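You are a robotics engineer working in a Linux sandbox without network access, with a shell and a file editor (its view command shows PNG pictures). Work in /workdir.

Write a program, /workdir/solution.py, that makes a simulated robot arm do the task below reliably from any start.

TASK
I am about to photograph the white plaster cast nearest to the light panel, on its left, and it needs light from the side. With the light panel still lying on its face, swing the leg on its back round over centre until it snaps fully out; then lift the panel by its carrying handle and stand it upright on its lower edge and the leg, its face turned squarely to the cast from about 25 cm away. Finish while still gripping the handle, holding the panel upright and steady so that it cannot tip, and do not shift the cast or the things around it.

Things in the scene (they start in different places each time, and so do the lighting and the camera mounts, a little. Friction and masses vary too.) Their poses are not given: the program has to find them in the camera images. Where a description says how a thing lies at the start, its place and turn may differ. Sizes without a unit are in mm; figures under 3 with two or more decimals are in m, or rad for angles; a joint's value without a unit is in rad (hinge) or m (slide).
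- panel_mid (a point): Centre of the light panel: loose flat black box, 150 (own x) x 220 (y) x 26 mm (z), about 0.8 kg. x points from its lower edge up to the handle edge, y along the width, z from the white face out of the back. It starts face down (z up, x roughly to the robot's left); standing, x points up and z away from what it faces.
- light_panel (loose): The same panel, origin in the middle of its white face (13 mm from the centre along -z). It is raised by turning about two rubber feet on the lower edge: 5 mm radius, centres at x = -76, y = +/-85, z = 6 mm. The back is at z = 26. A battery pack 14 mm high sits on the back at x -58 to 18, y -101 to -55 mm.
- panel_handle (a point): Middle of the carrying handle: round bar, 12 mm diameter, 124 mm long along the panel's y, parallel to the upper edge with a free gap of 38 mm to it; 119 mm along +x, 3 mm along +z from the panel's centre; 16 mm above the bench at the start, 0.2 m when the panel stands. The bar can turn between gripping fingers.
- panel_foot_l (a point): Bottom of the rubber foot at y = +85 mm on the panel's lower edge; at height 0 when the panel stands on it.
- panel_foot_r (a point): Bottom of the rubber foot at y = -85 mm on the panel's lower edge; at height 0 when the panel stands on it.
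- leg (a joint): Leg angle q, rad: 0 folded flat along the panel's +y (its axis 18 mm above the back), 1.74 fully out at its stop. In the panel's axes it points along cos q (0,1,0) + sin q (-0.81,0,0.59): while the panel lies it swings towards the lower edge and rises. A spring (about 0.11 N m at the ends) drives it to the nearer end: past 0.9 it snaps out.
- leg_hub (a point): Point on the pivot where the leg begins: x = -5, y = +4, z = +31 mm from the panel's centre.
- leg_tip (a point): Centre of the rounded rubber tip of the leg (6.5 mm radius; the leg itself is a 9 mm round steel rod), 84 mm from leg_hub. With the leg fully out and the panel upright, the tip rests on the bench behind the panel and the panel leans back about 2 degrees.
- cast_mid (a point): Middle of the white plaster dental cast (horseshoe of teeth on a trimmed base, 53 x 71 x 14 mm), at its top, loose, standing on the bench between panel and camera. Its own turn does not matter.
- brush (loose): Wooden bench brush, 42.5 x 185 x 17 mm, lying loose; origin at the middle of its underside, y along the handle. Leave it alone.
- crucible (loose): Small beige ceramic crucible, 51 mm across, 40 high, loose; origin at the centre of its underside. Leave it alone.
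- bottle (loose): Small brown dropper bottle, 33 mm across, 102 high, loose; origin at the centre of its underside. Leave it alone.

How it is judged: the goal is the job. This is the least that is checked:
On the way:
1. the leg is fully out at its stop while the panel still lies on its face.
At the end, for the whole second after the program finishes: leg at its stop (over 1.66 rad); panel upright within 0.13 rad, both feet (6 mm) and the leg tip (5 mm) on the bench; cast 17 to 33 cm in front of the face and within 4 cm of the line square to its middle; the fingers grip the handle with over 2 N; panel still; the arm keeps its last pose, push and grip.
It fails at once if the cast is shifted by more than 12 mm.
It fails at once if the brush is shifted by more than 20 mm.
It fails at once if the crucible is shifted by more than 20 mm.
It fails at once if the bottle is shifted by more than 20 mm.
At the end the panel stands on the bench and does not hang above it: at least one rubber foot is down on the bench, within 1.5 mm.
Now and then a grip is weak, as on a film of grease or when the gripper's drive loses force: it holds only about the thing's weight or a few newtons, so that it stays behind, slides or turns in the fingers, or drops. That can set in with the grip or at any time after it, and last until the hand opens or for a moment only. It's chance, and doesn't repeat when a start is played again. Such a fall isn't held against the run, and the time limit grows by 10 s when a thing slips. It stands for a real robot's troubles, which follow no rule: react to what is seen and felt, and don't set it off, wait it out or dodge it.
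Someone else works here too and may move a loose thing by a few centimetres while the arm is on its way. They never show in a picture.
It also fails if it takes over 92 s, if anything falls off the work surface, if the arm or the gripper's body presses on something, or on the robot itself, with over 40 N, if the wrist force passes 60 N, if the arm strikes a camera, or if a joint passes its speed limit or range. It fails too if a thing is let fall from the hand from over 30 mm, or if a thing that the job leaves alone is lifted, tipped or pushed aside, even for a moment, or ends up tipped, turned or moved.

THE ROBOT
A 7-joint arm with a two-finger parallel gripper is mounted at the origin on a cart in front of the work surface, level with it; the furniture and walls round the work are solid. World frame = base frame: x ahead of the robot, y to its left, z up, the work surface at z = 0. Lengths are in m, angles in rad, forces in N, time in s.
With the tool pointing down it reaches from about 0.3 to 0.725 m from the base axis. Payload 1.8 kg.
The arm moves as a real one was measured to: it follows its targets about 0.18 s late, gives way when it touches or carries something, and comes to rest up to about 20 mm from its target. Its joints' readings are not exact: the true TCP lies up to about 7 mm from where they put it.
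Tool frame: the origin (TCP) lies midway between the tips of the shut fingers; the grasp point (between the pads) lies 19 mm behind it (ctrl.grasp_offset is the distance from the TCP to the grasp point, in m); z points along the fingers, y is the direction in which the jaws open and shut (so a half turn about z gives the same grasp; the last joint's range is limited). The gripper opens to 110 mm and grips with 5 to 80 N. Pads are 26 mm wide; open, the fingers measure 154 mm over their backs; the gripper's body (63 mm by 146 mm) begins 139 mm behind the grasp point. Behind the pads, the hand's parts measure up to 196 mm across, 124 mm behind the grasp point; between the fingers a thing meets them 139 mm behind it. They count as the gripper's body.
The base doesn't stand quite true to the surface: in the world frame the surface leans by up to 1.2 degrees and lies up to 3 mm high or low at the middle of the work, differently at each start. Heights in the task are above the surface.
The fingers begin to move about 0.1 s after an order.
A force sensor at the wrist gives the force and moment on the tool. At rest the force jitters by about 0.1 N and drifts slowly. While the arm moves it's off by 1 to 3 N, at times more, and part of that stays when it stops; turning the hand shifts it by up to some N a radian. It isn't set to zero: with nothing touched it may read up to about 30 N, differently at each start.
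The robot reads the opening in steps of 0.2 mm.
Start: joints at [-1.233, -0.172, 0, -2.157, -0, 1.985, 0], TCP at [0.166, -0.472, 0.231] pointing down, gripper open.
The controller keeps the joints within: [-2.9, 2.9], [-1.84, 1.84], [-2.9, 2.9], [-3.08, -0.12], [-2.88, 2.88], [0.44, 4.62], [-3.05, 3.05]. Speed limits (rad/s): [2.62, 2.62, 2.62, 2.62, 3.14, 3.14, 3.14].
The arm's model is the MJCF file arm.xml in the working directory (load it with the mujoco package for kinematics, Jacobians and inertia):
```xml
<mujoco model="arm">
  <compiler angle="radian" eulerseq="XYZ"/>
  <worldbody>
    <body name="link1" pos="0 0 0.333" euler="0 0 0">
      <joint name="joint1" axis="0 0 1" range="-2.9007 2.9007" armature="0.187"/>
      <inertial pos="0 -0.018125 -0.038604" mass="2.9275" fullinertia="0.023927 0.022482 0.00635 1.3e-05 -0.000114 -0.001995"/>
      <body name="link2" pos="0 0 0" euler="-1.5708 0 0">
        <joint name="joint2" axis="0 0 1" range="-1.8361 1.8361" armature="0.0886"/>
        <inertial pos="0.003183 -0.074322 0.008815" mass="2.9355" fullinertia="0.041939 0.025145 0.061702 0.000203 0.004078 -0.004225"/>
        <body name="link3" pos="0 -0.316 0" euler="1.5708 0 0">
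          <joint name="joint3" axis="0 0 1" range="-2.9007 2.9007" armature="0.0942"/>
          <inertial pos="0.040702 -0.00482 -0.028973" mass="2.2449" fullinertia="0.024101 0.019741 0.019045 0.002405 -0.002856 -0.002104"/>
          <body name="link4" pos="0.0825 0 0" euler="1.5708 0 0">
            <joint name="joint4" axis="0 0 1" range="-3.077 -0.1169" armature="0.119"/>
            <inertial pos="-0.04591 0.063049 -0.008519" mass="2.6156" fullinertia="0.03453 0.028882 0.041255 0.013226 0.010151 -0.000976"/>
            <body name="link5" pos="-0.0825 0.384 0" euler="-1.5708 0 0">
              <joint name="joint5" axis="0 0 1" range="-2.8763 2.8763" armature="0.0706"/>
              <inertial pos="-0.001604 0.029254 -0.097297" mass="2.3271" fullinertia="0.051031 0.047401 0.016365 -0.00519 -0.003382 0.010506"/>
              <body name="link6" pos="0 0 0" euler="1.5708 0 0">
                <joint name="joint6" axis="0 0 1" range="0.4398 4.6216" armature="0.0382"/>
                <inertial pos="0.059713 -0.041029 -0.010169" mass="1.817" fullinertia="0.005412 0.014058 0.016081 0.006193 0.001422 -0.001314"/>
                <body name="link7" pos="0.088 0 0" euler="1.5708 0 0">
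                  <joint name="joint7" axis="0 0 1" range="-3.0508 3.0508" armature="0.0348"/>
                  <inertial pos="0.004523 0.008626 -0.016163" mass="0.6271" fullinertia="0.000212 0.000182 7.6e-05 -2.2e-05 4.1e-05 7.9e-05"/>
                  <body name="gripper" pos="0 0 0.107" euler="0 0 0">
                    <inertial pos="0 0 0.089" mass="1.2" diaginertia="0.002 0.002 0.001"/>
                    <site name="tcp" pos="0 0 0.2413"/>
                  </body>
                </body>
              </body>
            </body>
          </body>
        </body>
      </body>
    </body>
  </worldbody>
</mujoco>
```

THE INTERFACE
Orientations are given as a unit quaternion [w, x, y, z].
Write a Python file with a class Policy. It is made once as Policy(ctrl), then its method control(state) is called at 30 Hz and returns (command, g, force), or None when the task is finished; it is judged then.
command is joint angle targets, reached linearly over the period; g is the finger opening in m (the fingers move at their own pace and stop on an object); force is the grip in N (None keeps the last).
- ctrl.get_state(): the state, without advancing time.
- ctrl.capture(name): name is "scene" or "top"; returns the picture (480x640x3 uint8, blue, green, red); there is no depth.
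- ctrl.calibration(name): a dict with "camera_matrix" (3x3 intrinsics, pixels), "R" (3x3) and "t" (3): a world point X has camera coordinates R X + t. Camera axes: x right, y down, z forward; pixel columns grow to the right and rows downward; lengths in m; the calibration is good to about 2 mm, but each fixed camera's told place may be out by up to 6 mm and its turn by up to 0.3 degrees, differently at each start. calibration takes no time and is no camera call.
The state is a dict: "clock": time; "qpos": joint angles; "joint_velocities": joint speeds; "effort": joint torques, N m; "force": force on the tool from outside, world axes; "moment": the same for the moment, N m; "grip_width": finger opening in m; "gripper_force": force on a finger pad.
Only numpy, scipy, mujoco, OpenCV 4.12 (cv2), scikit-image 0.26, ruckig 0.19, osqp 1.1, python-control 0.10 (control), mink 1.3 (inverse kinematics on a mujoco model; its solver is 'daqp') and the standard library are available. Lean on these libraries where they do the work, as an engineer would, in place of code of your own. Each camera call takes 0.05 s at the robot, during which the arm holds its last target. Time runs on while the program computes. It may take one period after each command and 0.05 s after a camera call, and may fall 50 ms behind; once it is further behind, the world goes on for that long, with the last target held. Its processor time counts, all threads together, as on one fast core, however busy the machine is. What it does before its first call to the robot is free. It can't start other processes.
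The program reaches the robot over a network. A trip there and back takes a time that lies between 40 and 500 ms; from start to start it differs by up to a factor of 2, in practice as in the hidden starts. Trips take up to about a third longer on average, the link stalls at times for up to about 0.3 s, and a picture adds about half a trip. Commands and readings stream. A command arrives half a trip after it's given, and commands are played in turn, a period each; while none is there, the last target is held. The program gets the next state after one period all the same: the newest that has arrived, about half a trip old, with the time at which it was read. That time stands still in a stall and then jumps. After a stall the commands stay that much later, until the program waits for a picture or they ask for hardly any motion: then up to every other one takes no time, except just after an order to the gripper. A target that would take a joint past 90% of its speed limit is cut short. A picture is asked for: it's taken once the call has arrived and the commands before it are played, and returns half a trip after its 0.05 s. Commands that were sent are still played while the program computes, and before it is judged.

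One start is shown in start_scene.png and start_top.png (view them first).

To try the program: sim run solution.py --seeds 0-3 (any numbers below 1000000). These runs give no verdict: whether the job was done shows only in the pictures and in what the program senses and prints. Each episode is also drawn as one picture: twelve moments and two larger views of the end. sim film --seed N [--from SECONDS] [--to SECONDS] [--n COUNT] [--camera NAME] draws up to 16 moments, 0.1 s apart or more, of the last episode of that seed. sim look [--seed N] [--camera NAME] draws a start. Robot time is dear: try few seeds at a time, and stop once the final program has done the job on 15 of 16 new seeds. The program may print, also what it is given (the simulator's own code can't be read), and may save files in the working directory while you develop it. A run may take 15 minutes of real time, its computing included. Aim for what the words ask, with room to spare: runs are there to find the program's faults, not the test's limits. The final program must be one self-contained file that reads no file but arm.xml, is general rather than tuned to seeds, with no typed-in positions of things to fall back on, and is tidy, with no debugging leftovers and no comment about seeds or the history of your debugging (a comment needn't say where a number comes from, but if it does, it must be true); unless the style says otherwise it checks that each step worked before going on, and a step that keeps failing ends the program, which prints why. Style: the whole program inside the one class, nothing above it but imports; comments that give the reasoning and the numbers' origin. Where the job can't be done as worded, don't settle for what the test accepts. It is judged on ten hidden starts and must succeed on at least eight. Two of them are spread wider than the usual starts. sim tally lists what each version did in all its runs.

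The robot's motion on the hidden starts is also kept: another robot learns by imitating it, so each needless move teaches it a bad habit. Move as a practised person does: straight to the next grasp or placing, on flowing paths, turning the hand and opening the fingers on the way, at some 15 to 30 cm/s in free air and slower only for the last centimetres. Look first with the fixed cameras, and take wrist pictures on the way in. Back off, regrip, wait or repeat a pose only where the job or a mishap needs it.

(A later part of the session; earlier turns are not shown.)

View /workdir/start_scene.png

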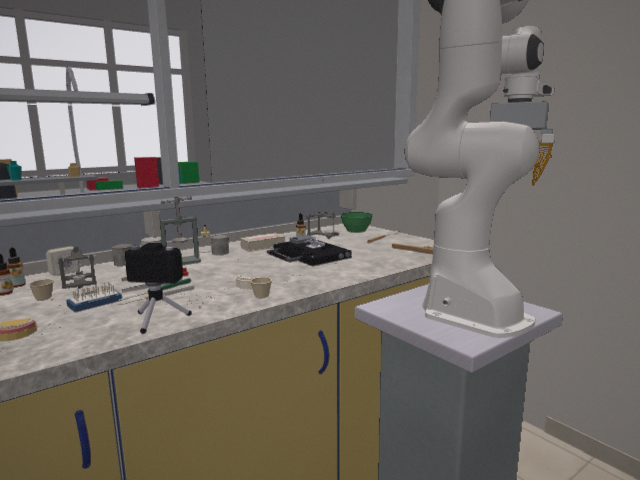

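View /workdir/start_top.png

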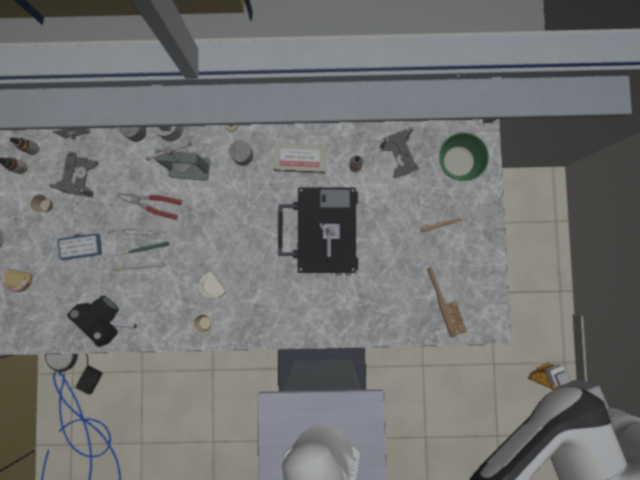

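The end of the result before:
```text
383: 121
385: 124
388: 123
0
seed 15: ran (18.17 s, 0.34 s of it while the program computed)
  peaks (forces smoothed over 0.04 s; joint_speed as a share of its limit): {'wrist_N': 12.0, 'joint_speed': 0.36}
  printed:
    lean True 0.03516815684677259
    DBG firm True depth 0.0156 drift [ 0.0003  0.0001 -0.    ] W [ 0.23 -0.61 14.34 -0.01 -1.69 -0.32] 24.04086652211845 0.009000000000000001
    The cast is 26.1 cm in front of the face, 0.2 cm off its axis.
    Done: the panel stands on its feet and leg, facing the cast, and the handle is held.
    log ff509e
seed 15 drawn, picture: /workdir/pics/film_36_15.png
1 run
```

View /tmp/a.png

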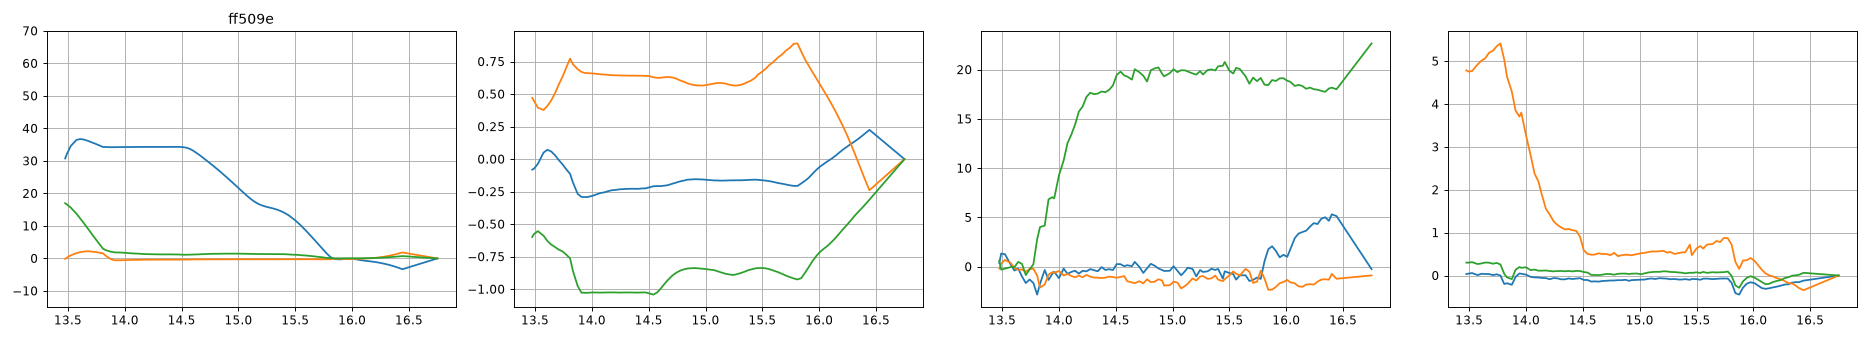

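```bash
cd /workdir; PYTHONPATH=dev python3 - <<'E'
from ed import *
between("                if there < 0.012","                options.append",'''                in_range = footprint[:, 0].min() > self.NEAREST and np.hypot(*centre[:2]) < self.FARTHEST - 0.04
                if there < 0.012 or not in_range:
                    continue
                ends = [self.place(end, body, self.STANDING) for end in (self.panel, pose)]
                on_the_way = self.clearance(np.linspace(*ends, 9)[1:].reshape(-1, 3))
                shade = self.clearance(self.place(pose, beam, self.STANDING))
                # Costs count as metres of carrying. Coming within 35 mm of a thing weighs most.
                cost = (np.linalg.norm(centre - feet) + 0.05 * abs(yaw - self.panel[2])
                        + 3 * abs(distance - self.DISTANCE) + max(0.03 - shade, 0)
                        + 10 * (max(0.035 - there, 0) + max(0.035 - on_the_way, 0)))
''')
save()
E
grep -n -i "dbg\|seed" solution.py; md5sum solution.py; sim run solution.py --seeds 2000-2007 | tee /tmp/f1
cat > dev/ends.py <<'E'
import sys,re,cv2,numpy as np,subprocess,os
o=[]
for s,f in re.findall(r'seed (\d+) drawn, picture: (\S+)',open(sys.argv[1]).read()):
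    l=f'dev/looks/f{s}.png'
    if not os.path.exists(l): os.rename(subprocess.check_output(['sim','look','--seed',s,'--camera','top']).split()[1].decode(),l)
    a=cv2.resize(cv2.imread(l),(600,450))[100:340,110:470]; m=cv2.imread(f)[675:1125]
    r=np.hstack([cv2.resize(x,(600,400),interpolation=cv2.INTER_CUBIC) for x in (a,m[100:340,110:470],m[140:300,760:1000])]); cv2.putText(r,s,(5,25),0,.9,(0,0,255),2); o.append(r)
for i,n in zip((0,4),'ab'):
    if o[i:i+4]: cv2.imwrite(f'/tmp/{n}.png',np.vstack(o[i:i+4]))
E
python3 dev/ends.py /tmp/f1
```

```text
b584a47481d7eb39f93cf8fd6754c4b1  solution.py
seed 2000: ran (17.39 s, 0.25 s of it while the program computed)
  peaks (forces smoothed over 0.04 s; joint_speed as a share of its limit): {'wrist_N': 11.95, 'joint_speed': 0.47}; upsets: ['light_panel was moved 18 mm at 1.8 s']
  printed:
    The cast is 25.9 cm in front of the face, 0.2 cm off its axis.
    Done: the panel stands on its feet and leg, facing the cast, and the handle is held.
seed 2001: ran (18.9 s, 0.27 s of it while the program computed)
  peaks (forces smoothed over 0.04 s; joint_speed as a share of its limit): {'wrist_N': 16.0, 'joint_speed': 0.49}
  printed:
    The cast is 26.0 cm in front of the face, 0.2 cm off its axis.
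    Done: the panel stands on its feet and leg, facing the cast, and the handle is held.
seed 2002: ran (17.81 s, 0.25 s of it while the program computed)
  peaks (forces smoothed over 0.04 s; joint_speed as a share of its limit): {'wrist_N': 10.79, 'joint_speed': 0.35}
  printed:
    The cast is 25.9 cm in front of the face, 0.2 cm off its axis.
    Done: the panel stands on its feet and leg, facing the cast, and the handle is held.
seed 2003: ran (17.64 s, 0.36 s of it while the program computed)
  peaks (forces smoothed over 0.04 s; joint_speed as a share of its limit): {'wrist_N': 12.93, 'joint_speed': 0.57}
  printed:
    The cast is 24.6 cm in front of the face, 0.0 cm off its axis.
    Done: the panel stands on its feet and leg, facing the cast, and the handle is held.
seed 2004: ran (17.8 s, 0.27 s of it while the program computed)
  peaks (forces smoothed over 0.04 s; joint_speed as a share of its limit): {'wrist_N': 19.49, 'joint_speed': 0.36}; upsets: ['light_panel was moved 35 mm at 1.9 s']
  printed:
    The cast is 25.8 cm in front of the face, 0.5 cm off its axis.
    Done: the panel stands on its feet and leg, facing the cast, and the handle is held.
seed 2005: ran (17.62 s, 0.23 s of it while the program computed)
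  peaks (forces smoothed over 0.04 s; joint_speed as a share of its limit): {'wrist_N': 10.56, 'joint_speed': 0.48}; upsets: ['light_panel was moved 27 mm at 2.4 s']
  printed:
    The cast is 25.9 cm in front of the face, 0.3 cm off its axis.
    Done: the panel stands on its feet and leg, facing the cast, and the handle is held.
seed 2006: ran (17.27 s, 0.22 s of it while the program computed)
  peaks (forces smoothed over 0.04 s; joint_speed as a share of its limit): {'wrist_N': 12.19, 'joint_speed': 0.32}; upsets: ['light_panel was moved 24 mm at 2.2 s']
  printed:
    The cast is 25.7 cm in front of the face, 0.5 cm off its axis.
    Done: the panel stands on its feet and leg, facing the cast, and the handle is held.
seed 2007: ran (18.96 s, 0.17 s of it while the program computed)
  peaks (forces smoothed over 0.04 s; joint_speed as a share of its limit): {'wrist_N': 11.97, 'joint_speed': 0.36}; upsets: ['light_panel was moved 34 mm at 2.2 s']
  printed:
    The cast is 25.8 cm in front of the face, 0.1 cm off its axis.
    Done: the panel stands on its feet and leg, facing the cast, and the handle is held.
seed 2000 drawn, picture: /workdir/pics/film_44_2000.png
seed 2001 drawn, picture: /workdir/pics/film_44_2001.png
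seed 2002 drawn, picture: /workdir/pics/film_44_2002.png
seed 2003 drawn, picture: /workdir/pics/film_44_2003.png
seed 2004 drawn, picture: /workdir/pics/film_44_2004.png
seed 2005 drawn, picture: /workdir/pics/film_44_2005.png
seed 2006 drawn, picture: /workdir/pics/film_44_2006.png
seed 2007 drawn, picture: /workdir/pics/film_44_2007.png
8 run
```

View /tmp/a.png

View /tmp/b.png

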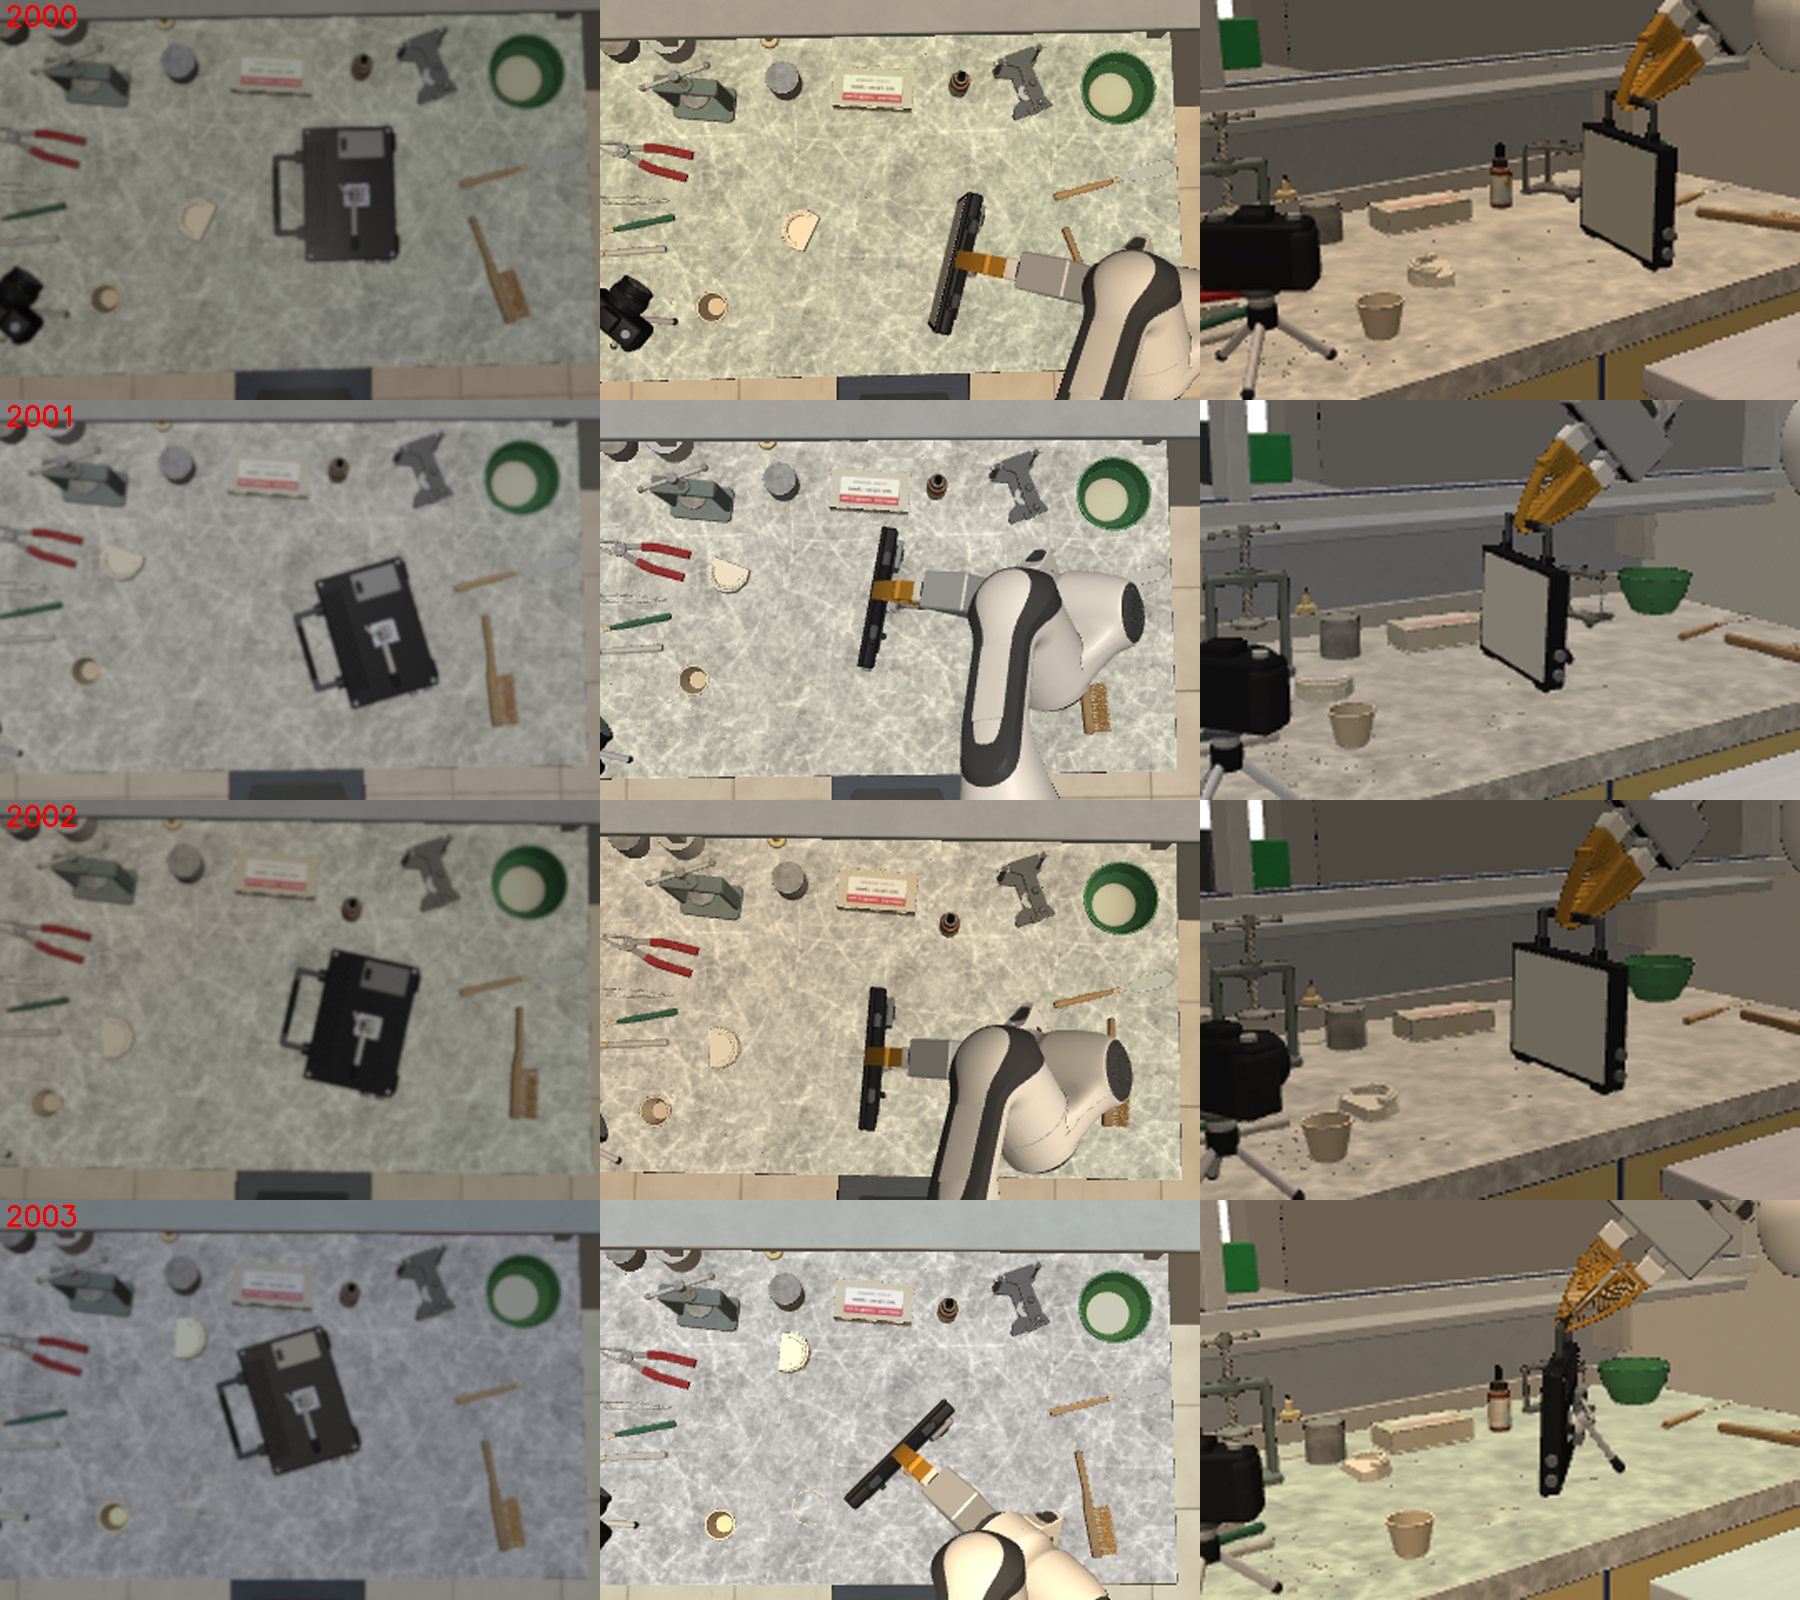

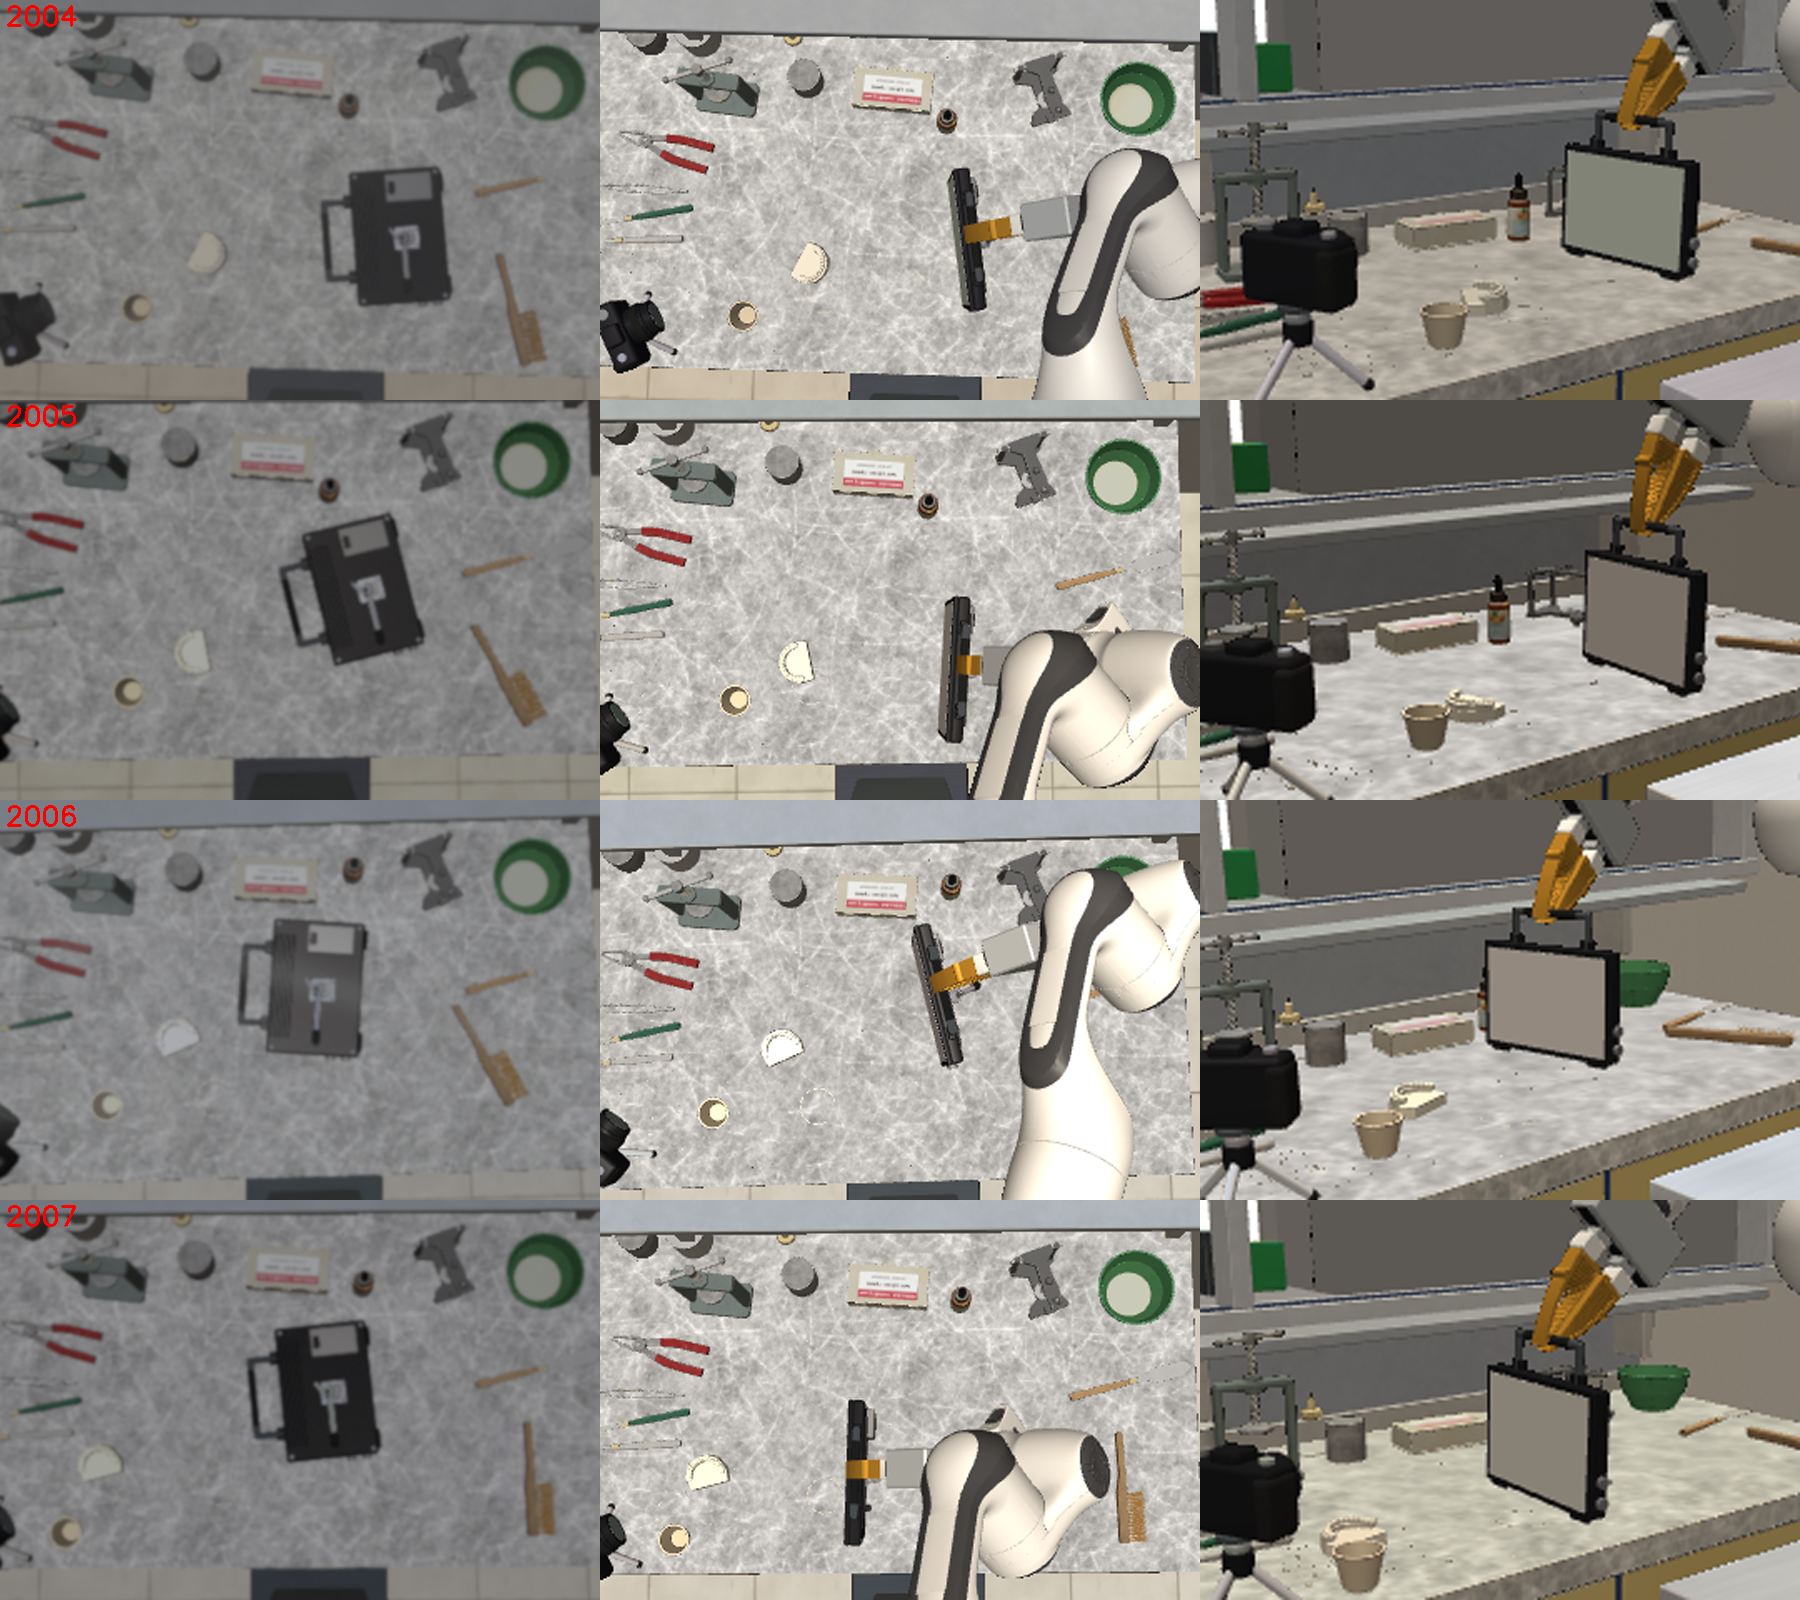

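```bash
cd /workdir; sim run solution.py --seeds 2008-2015 | tee /tmp/f2 | grep -v drawn; python3 dev/ends.py /tmp/f2
```

View /tmp/a.png

View /tmp/b.png

```text
seed 2008: ran (18.23 s, 0.24 s of it while the program computed)
  peaks (forces smoothed over 0.04 s; joint_speed as a share of its limit): {'wrist_N': 12.95, 'joint_speed': 0.34}
  printed:
    The cast is 25.1 cm in front of the face, 0.3 cm off its axis.
    Done: the panel stands on its feet and leg, facing the cast, and the handle is held.
seed 2009: ran (17.38 s, 0.3 s of it while the program computed)
  peaks (forces smoothed over 0.04 s; joint_speed as a share of its limit): {'wrist_N': 12.11, 'joint_speed': 0.33}; upsets: ['light_panel was moved 31 mm at 1.9 s']
  printed:
    The cast is 25.9 cm in front of the face, 0.3 cm off its axis.
    Done: the panel stands on its feet and leg, facing the cast, and the handle is held.
seed 2010: ran (18.14 s, 0.33 s of it while the program computed)
  peaks (forces smoothed over 0.04 s; joint_speed as a share of its limit): {'wrist_N': 11.38, 'joint_speed': 0.32}
  printed:
    The cast is 26.1 cm in front of the face, 0.1 cm off its axis.
    Done: the panel stands on its feet and leg, facing the cast, and the handle is held.
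seed 2011: ran (18.06 s, 0.24 s of it while the program computed)
  peaks (forces smoothed over 0.04 s; joint_speed as a share of its limit): {'wrist_N': 11.13, 'joint_speed': 0.5}; upsets: ['light_panel was moved 30 mm at 2.2 s']
  printed:
    The cast is 25.9 cm in front of the face, 0.4 cm off its axis.
    Done: the panel stands on its feet and leg, facing the cast, and the handle is held.
seed 2012: ran (17.47 s, 0.24 s of it while the program computed)
  peaks (forces smoothed over 0.04 s; joint_speed as a share of its limit): {'wrist_N': 10.86, 'joint_speed': 0.34}
  printed:
    The cast is 26.2 cm in front of the face, 0.1 cm off its axis.
    Done: the panel stands on its feet and leg, facing the cast, and the handle is held.
seed 2013: ran (18.17 s, 0.16 s of it while the program computed)
  peaks (forces smoothed over 0.04 s; joint_speed as a share of its limit): {'wrist_N': 13.3, 'joint_speed': 0.51}; upsets: ['light_panel was moved 24 mm at 2.1 s']
  printed:
    The cast is 25.6 cm in front of the face, 0.4 cm off its axis.
    Done: the panel stands on its feet and leg, facing the cast, and the handle is held.
seed 2014: ran (17.72 s, 0.25 s of it while the program computed)
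  peaks (forces smoothed over 0.04 s; joint_speed as a share of its limit): {'wrist_N': 11.86, 'joint_speed': 0.33}; upsets: ['light_panel was moved 28 mm at 1.9 s']
  printed:
    The cast is 26.0 cm in front of the face, 0.3 cm off its axis.
    Done: the panel stands on its feet and leg, facing the cast, and the handle is held.
seed 2015: ran (18.12 s, 0.24 s of it while the program computed)
  peaks (forces smoothed over 0.04 s; joint_speed as a share of its limit): {'wrist_N': 15.46, 'joint_speed': 0.45}; upsets: ['light_panel was moved 31 mm at 2.4 s']
  printed:
    The cast is 25.5 cm in front of the face, 0.9 cm off its axis.
    Done: the panel stands on its feet and leg, facing the cast, and the handle is held.
8 run
```

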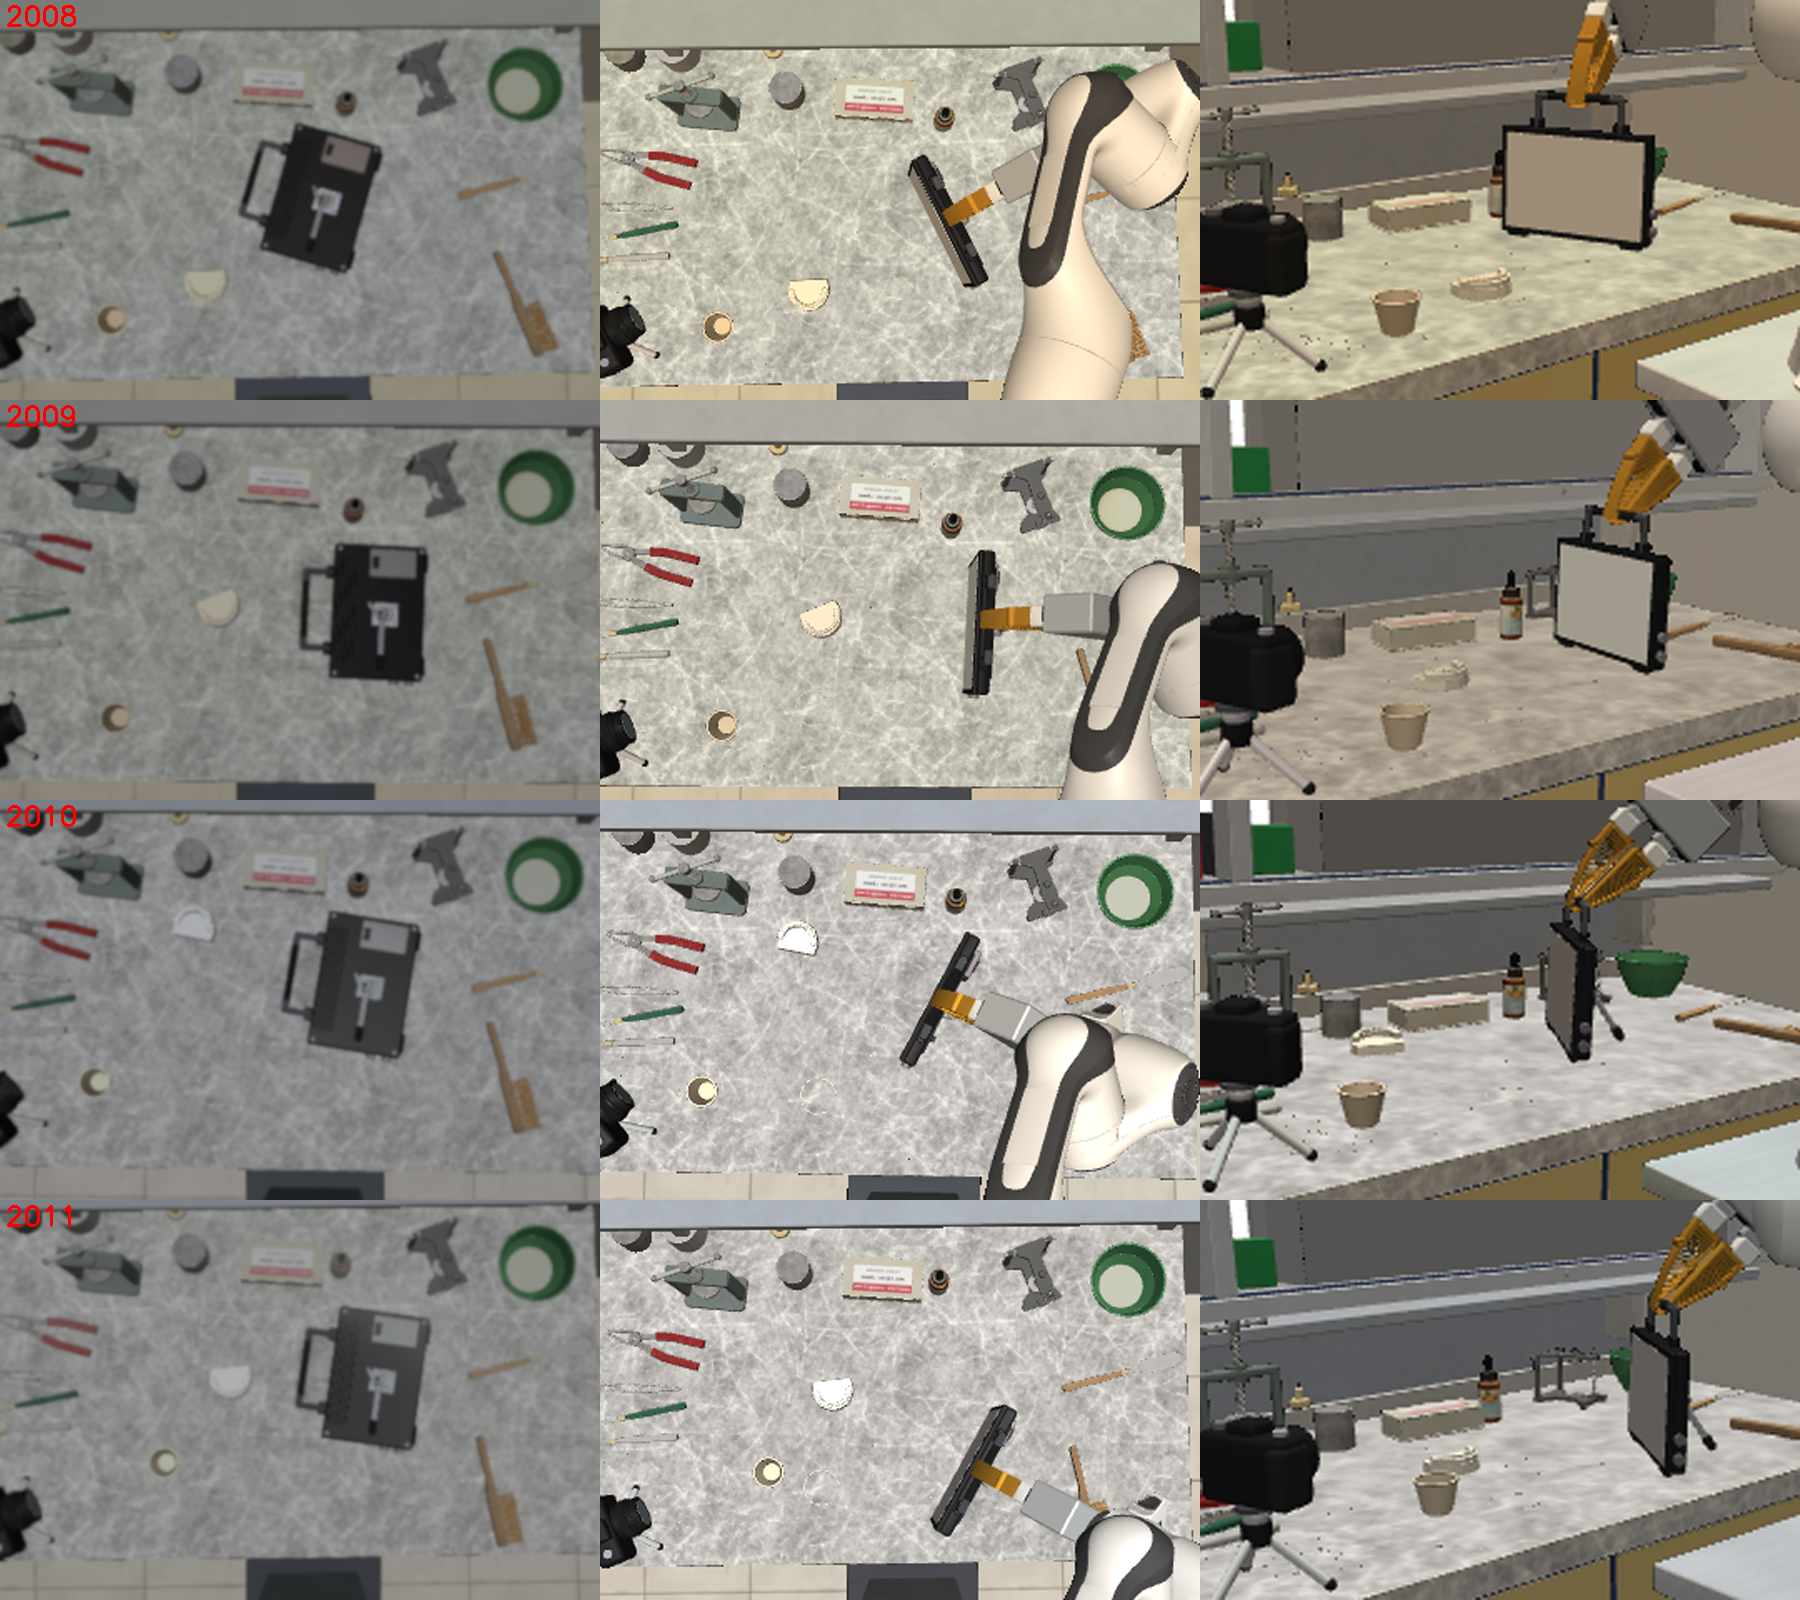

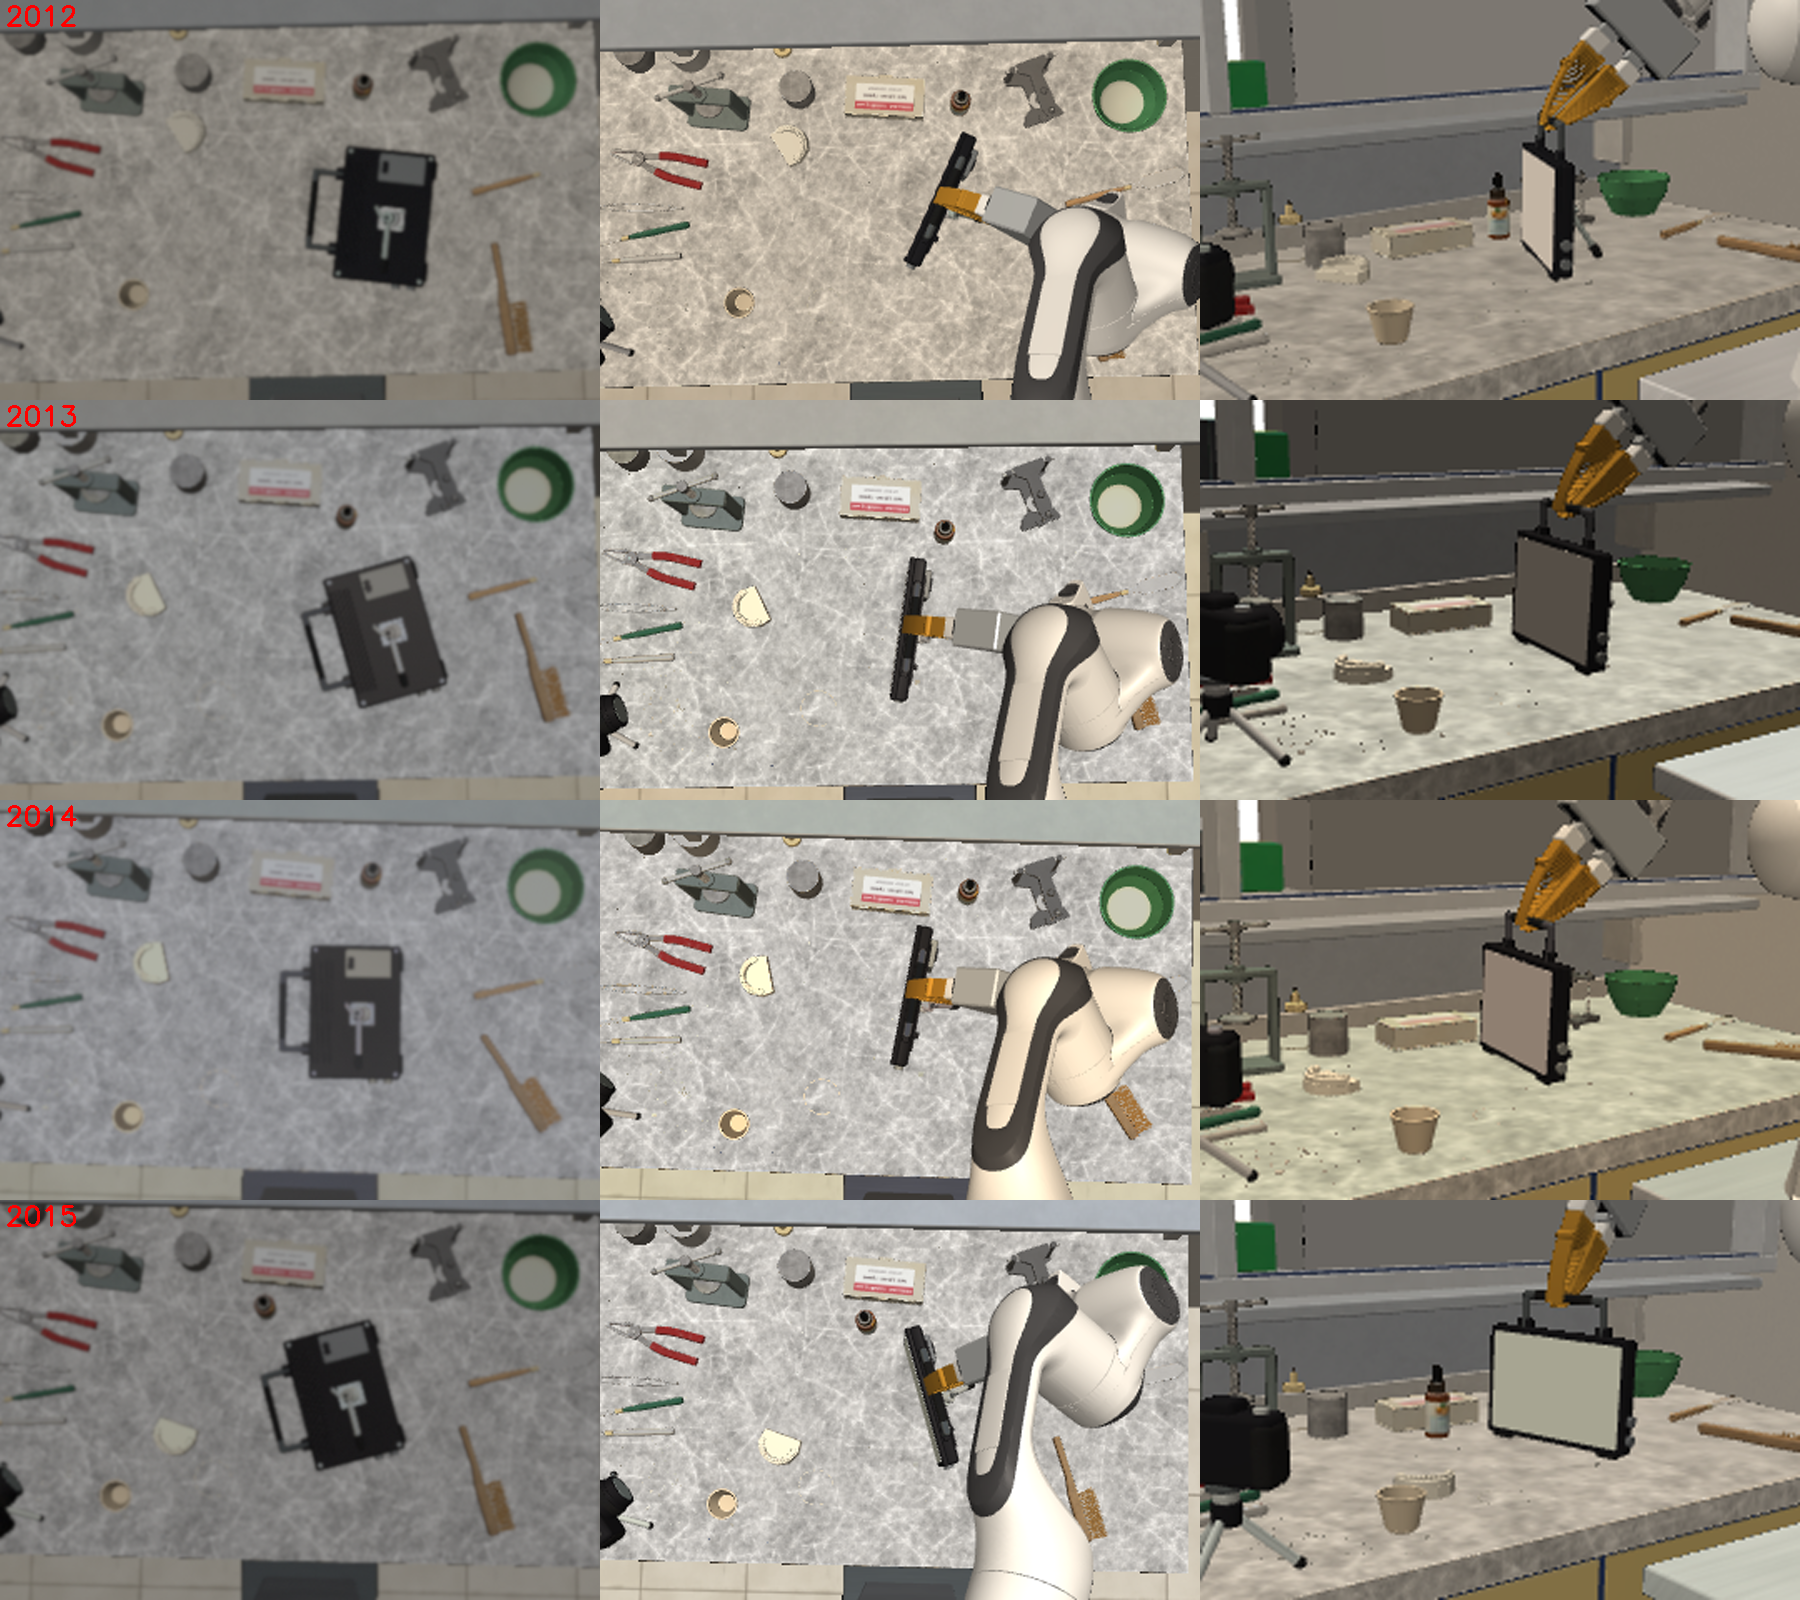

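```bash
cd /workdir; md5sum solution.py; sim tally; rm -rf __pycache__; grep -n "open(\|pickle\|DBG\|seed" solution.py; grep -c upsets /tmp/f1 /tmp/f2
```

```text
b584a47481d7eb39f93cf8fd6754c4b1  solution.py
versions 1-2: 9 runs
version 3, dev/run.py: 1 runs, on seeds 3; peak wrist force 15 N, highest fall 0 mm, largest shift of a thing to be left alone 0 mm
version 4, dev/run.py: 3 runs, on seeds 0-2; peak wrist force 13 N, highest fall 0 mm, largest shift of a thing to be left alone 0 mm
version 5, dev/run.py: 4 runs, on seeds 1,3-5; peak wrist force 17 N, highest fall 0 mm, largest shift of a thing to be left alone 0 mm
version 6, dev/run.py: 3 runs, on seeds 4,6-7; peak wrist force 11 N, highest fall 0 mm, largest shift of a thing to be left alone 0 mm
version 7, dev/run.py: 5 runs, on seeds 4,7-10; peak wrist force 16 N, highest fall 8 mm, largest shift of a thing to be left alone 0 mm
version 8, dev/run.py: 4 runs, on seeds 9,11-13; peak wrist force 16 N, highest fall 0 mm, largest shift of a thing to be left alone 0 mm
version 9, dev/run.py: 1 runs, on seeds 13; peak wrist force 11 N, highest fall 0 mm, largest shift of a thing to be left alone 0 mm
version 10, dev/run.py: 1 runs, on seeds 12; peak wrist force 12 N, highest fall 29 mm, largest shift of a thing to be left alone 0 mm
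version 11, dev/run.py: 1 runs, on seeds 14; peak wrist force 14 N, highest fall 0 mm, largest shift of a thing to be left alone 0 mm
version 12, dev/run.py: 3 runs, on seeds 1,3,14; peak wrist force 14 N, highest fall 0 mm, largest shift of a thing to be left alone 0 mm
version 13, dev/run.py: 1 runs, on seeds 15; peak wrist force 12 N, highest fall 0 mm, largest shift of a thing to be left alone 0 mm
version 14, solution.py as it stands: 16 runs, on seeds 2000-2015; peak wrist force 20 N, highest fall 0 mm, largest shift of a thing to be left alone 0 mm
/tmp/f1:5
/tmp/f2:5
```

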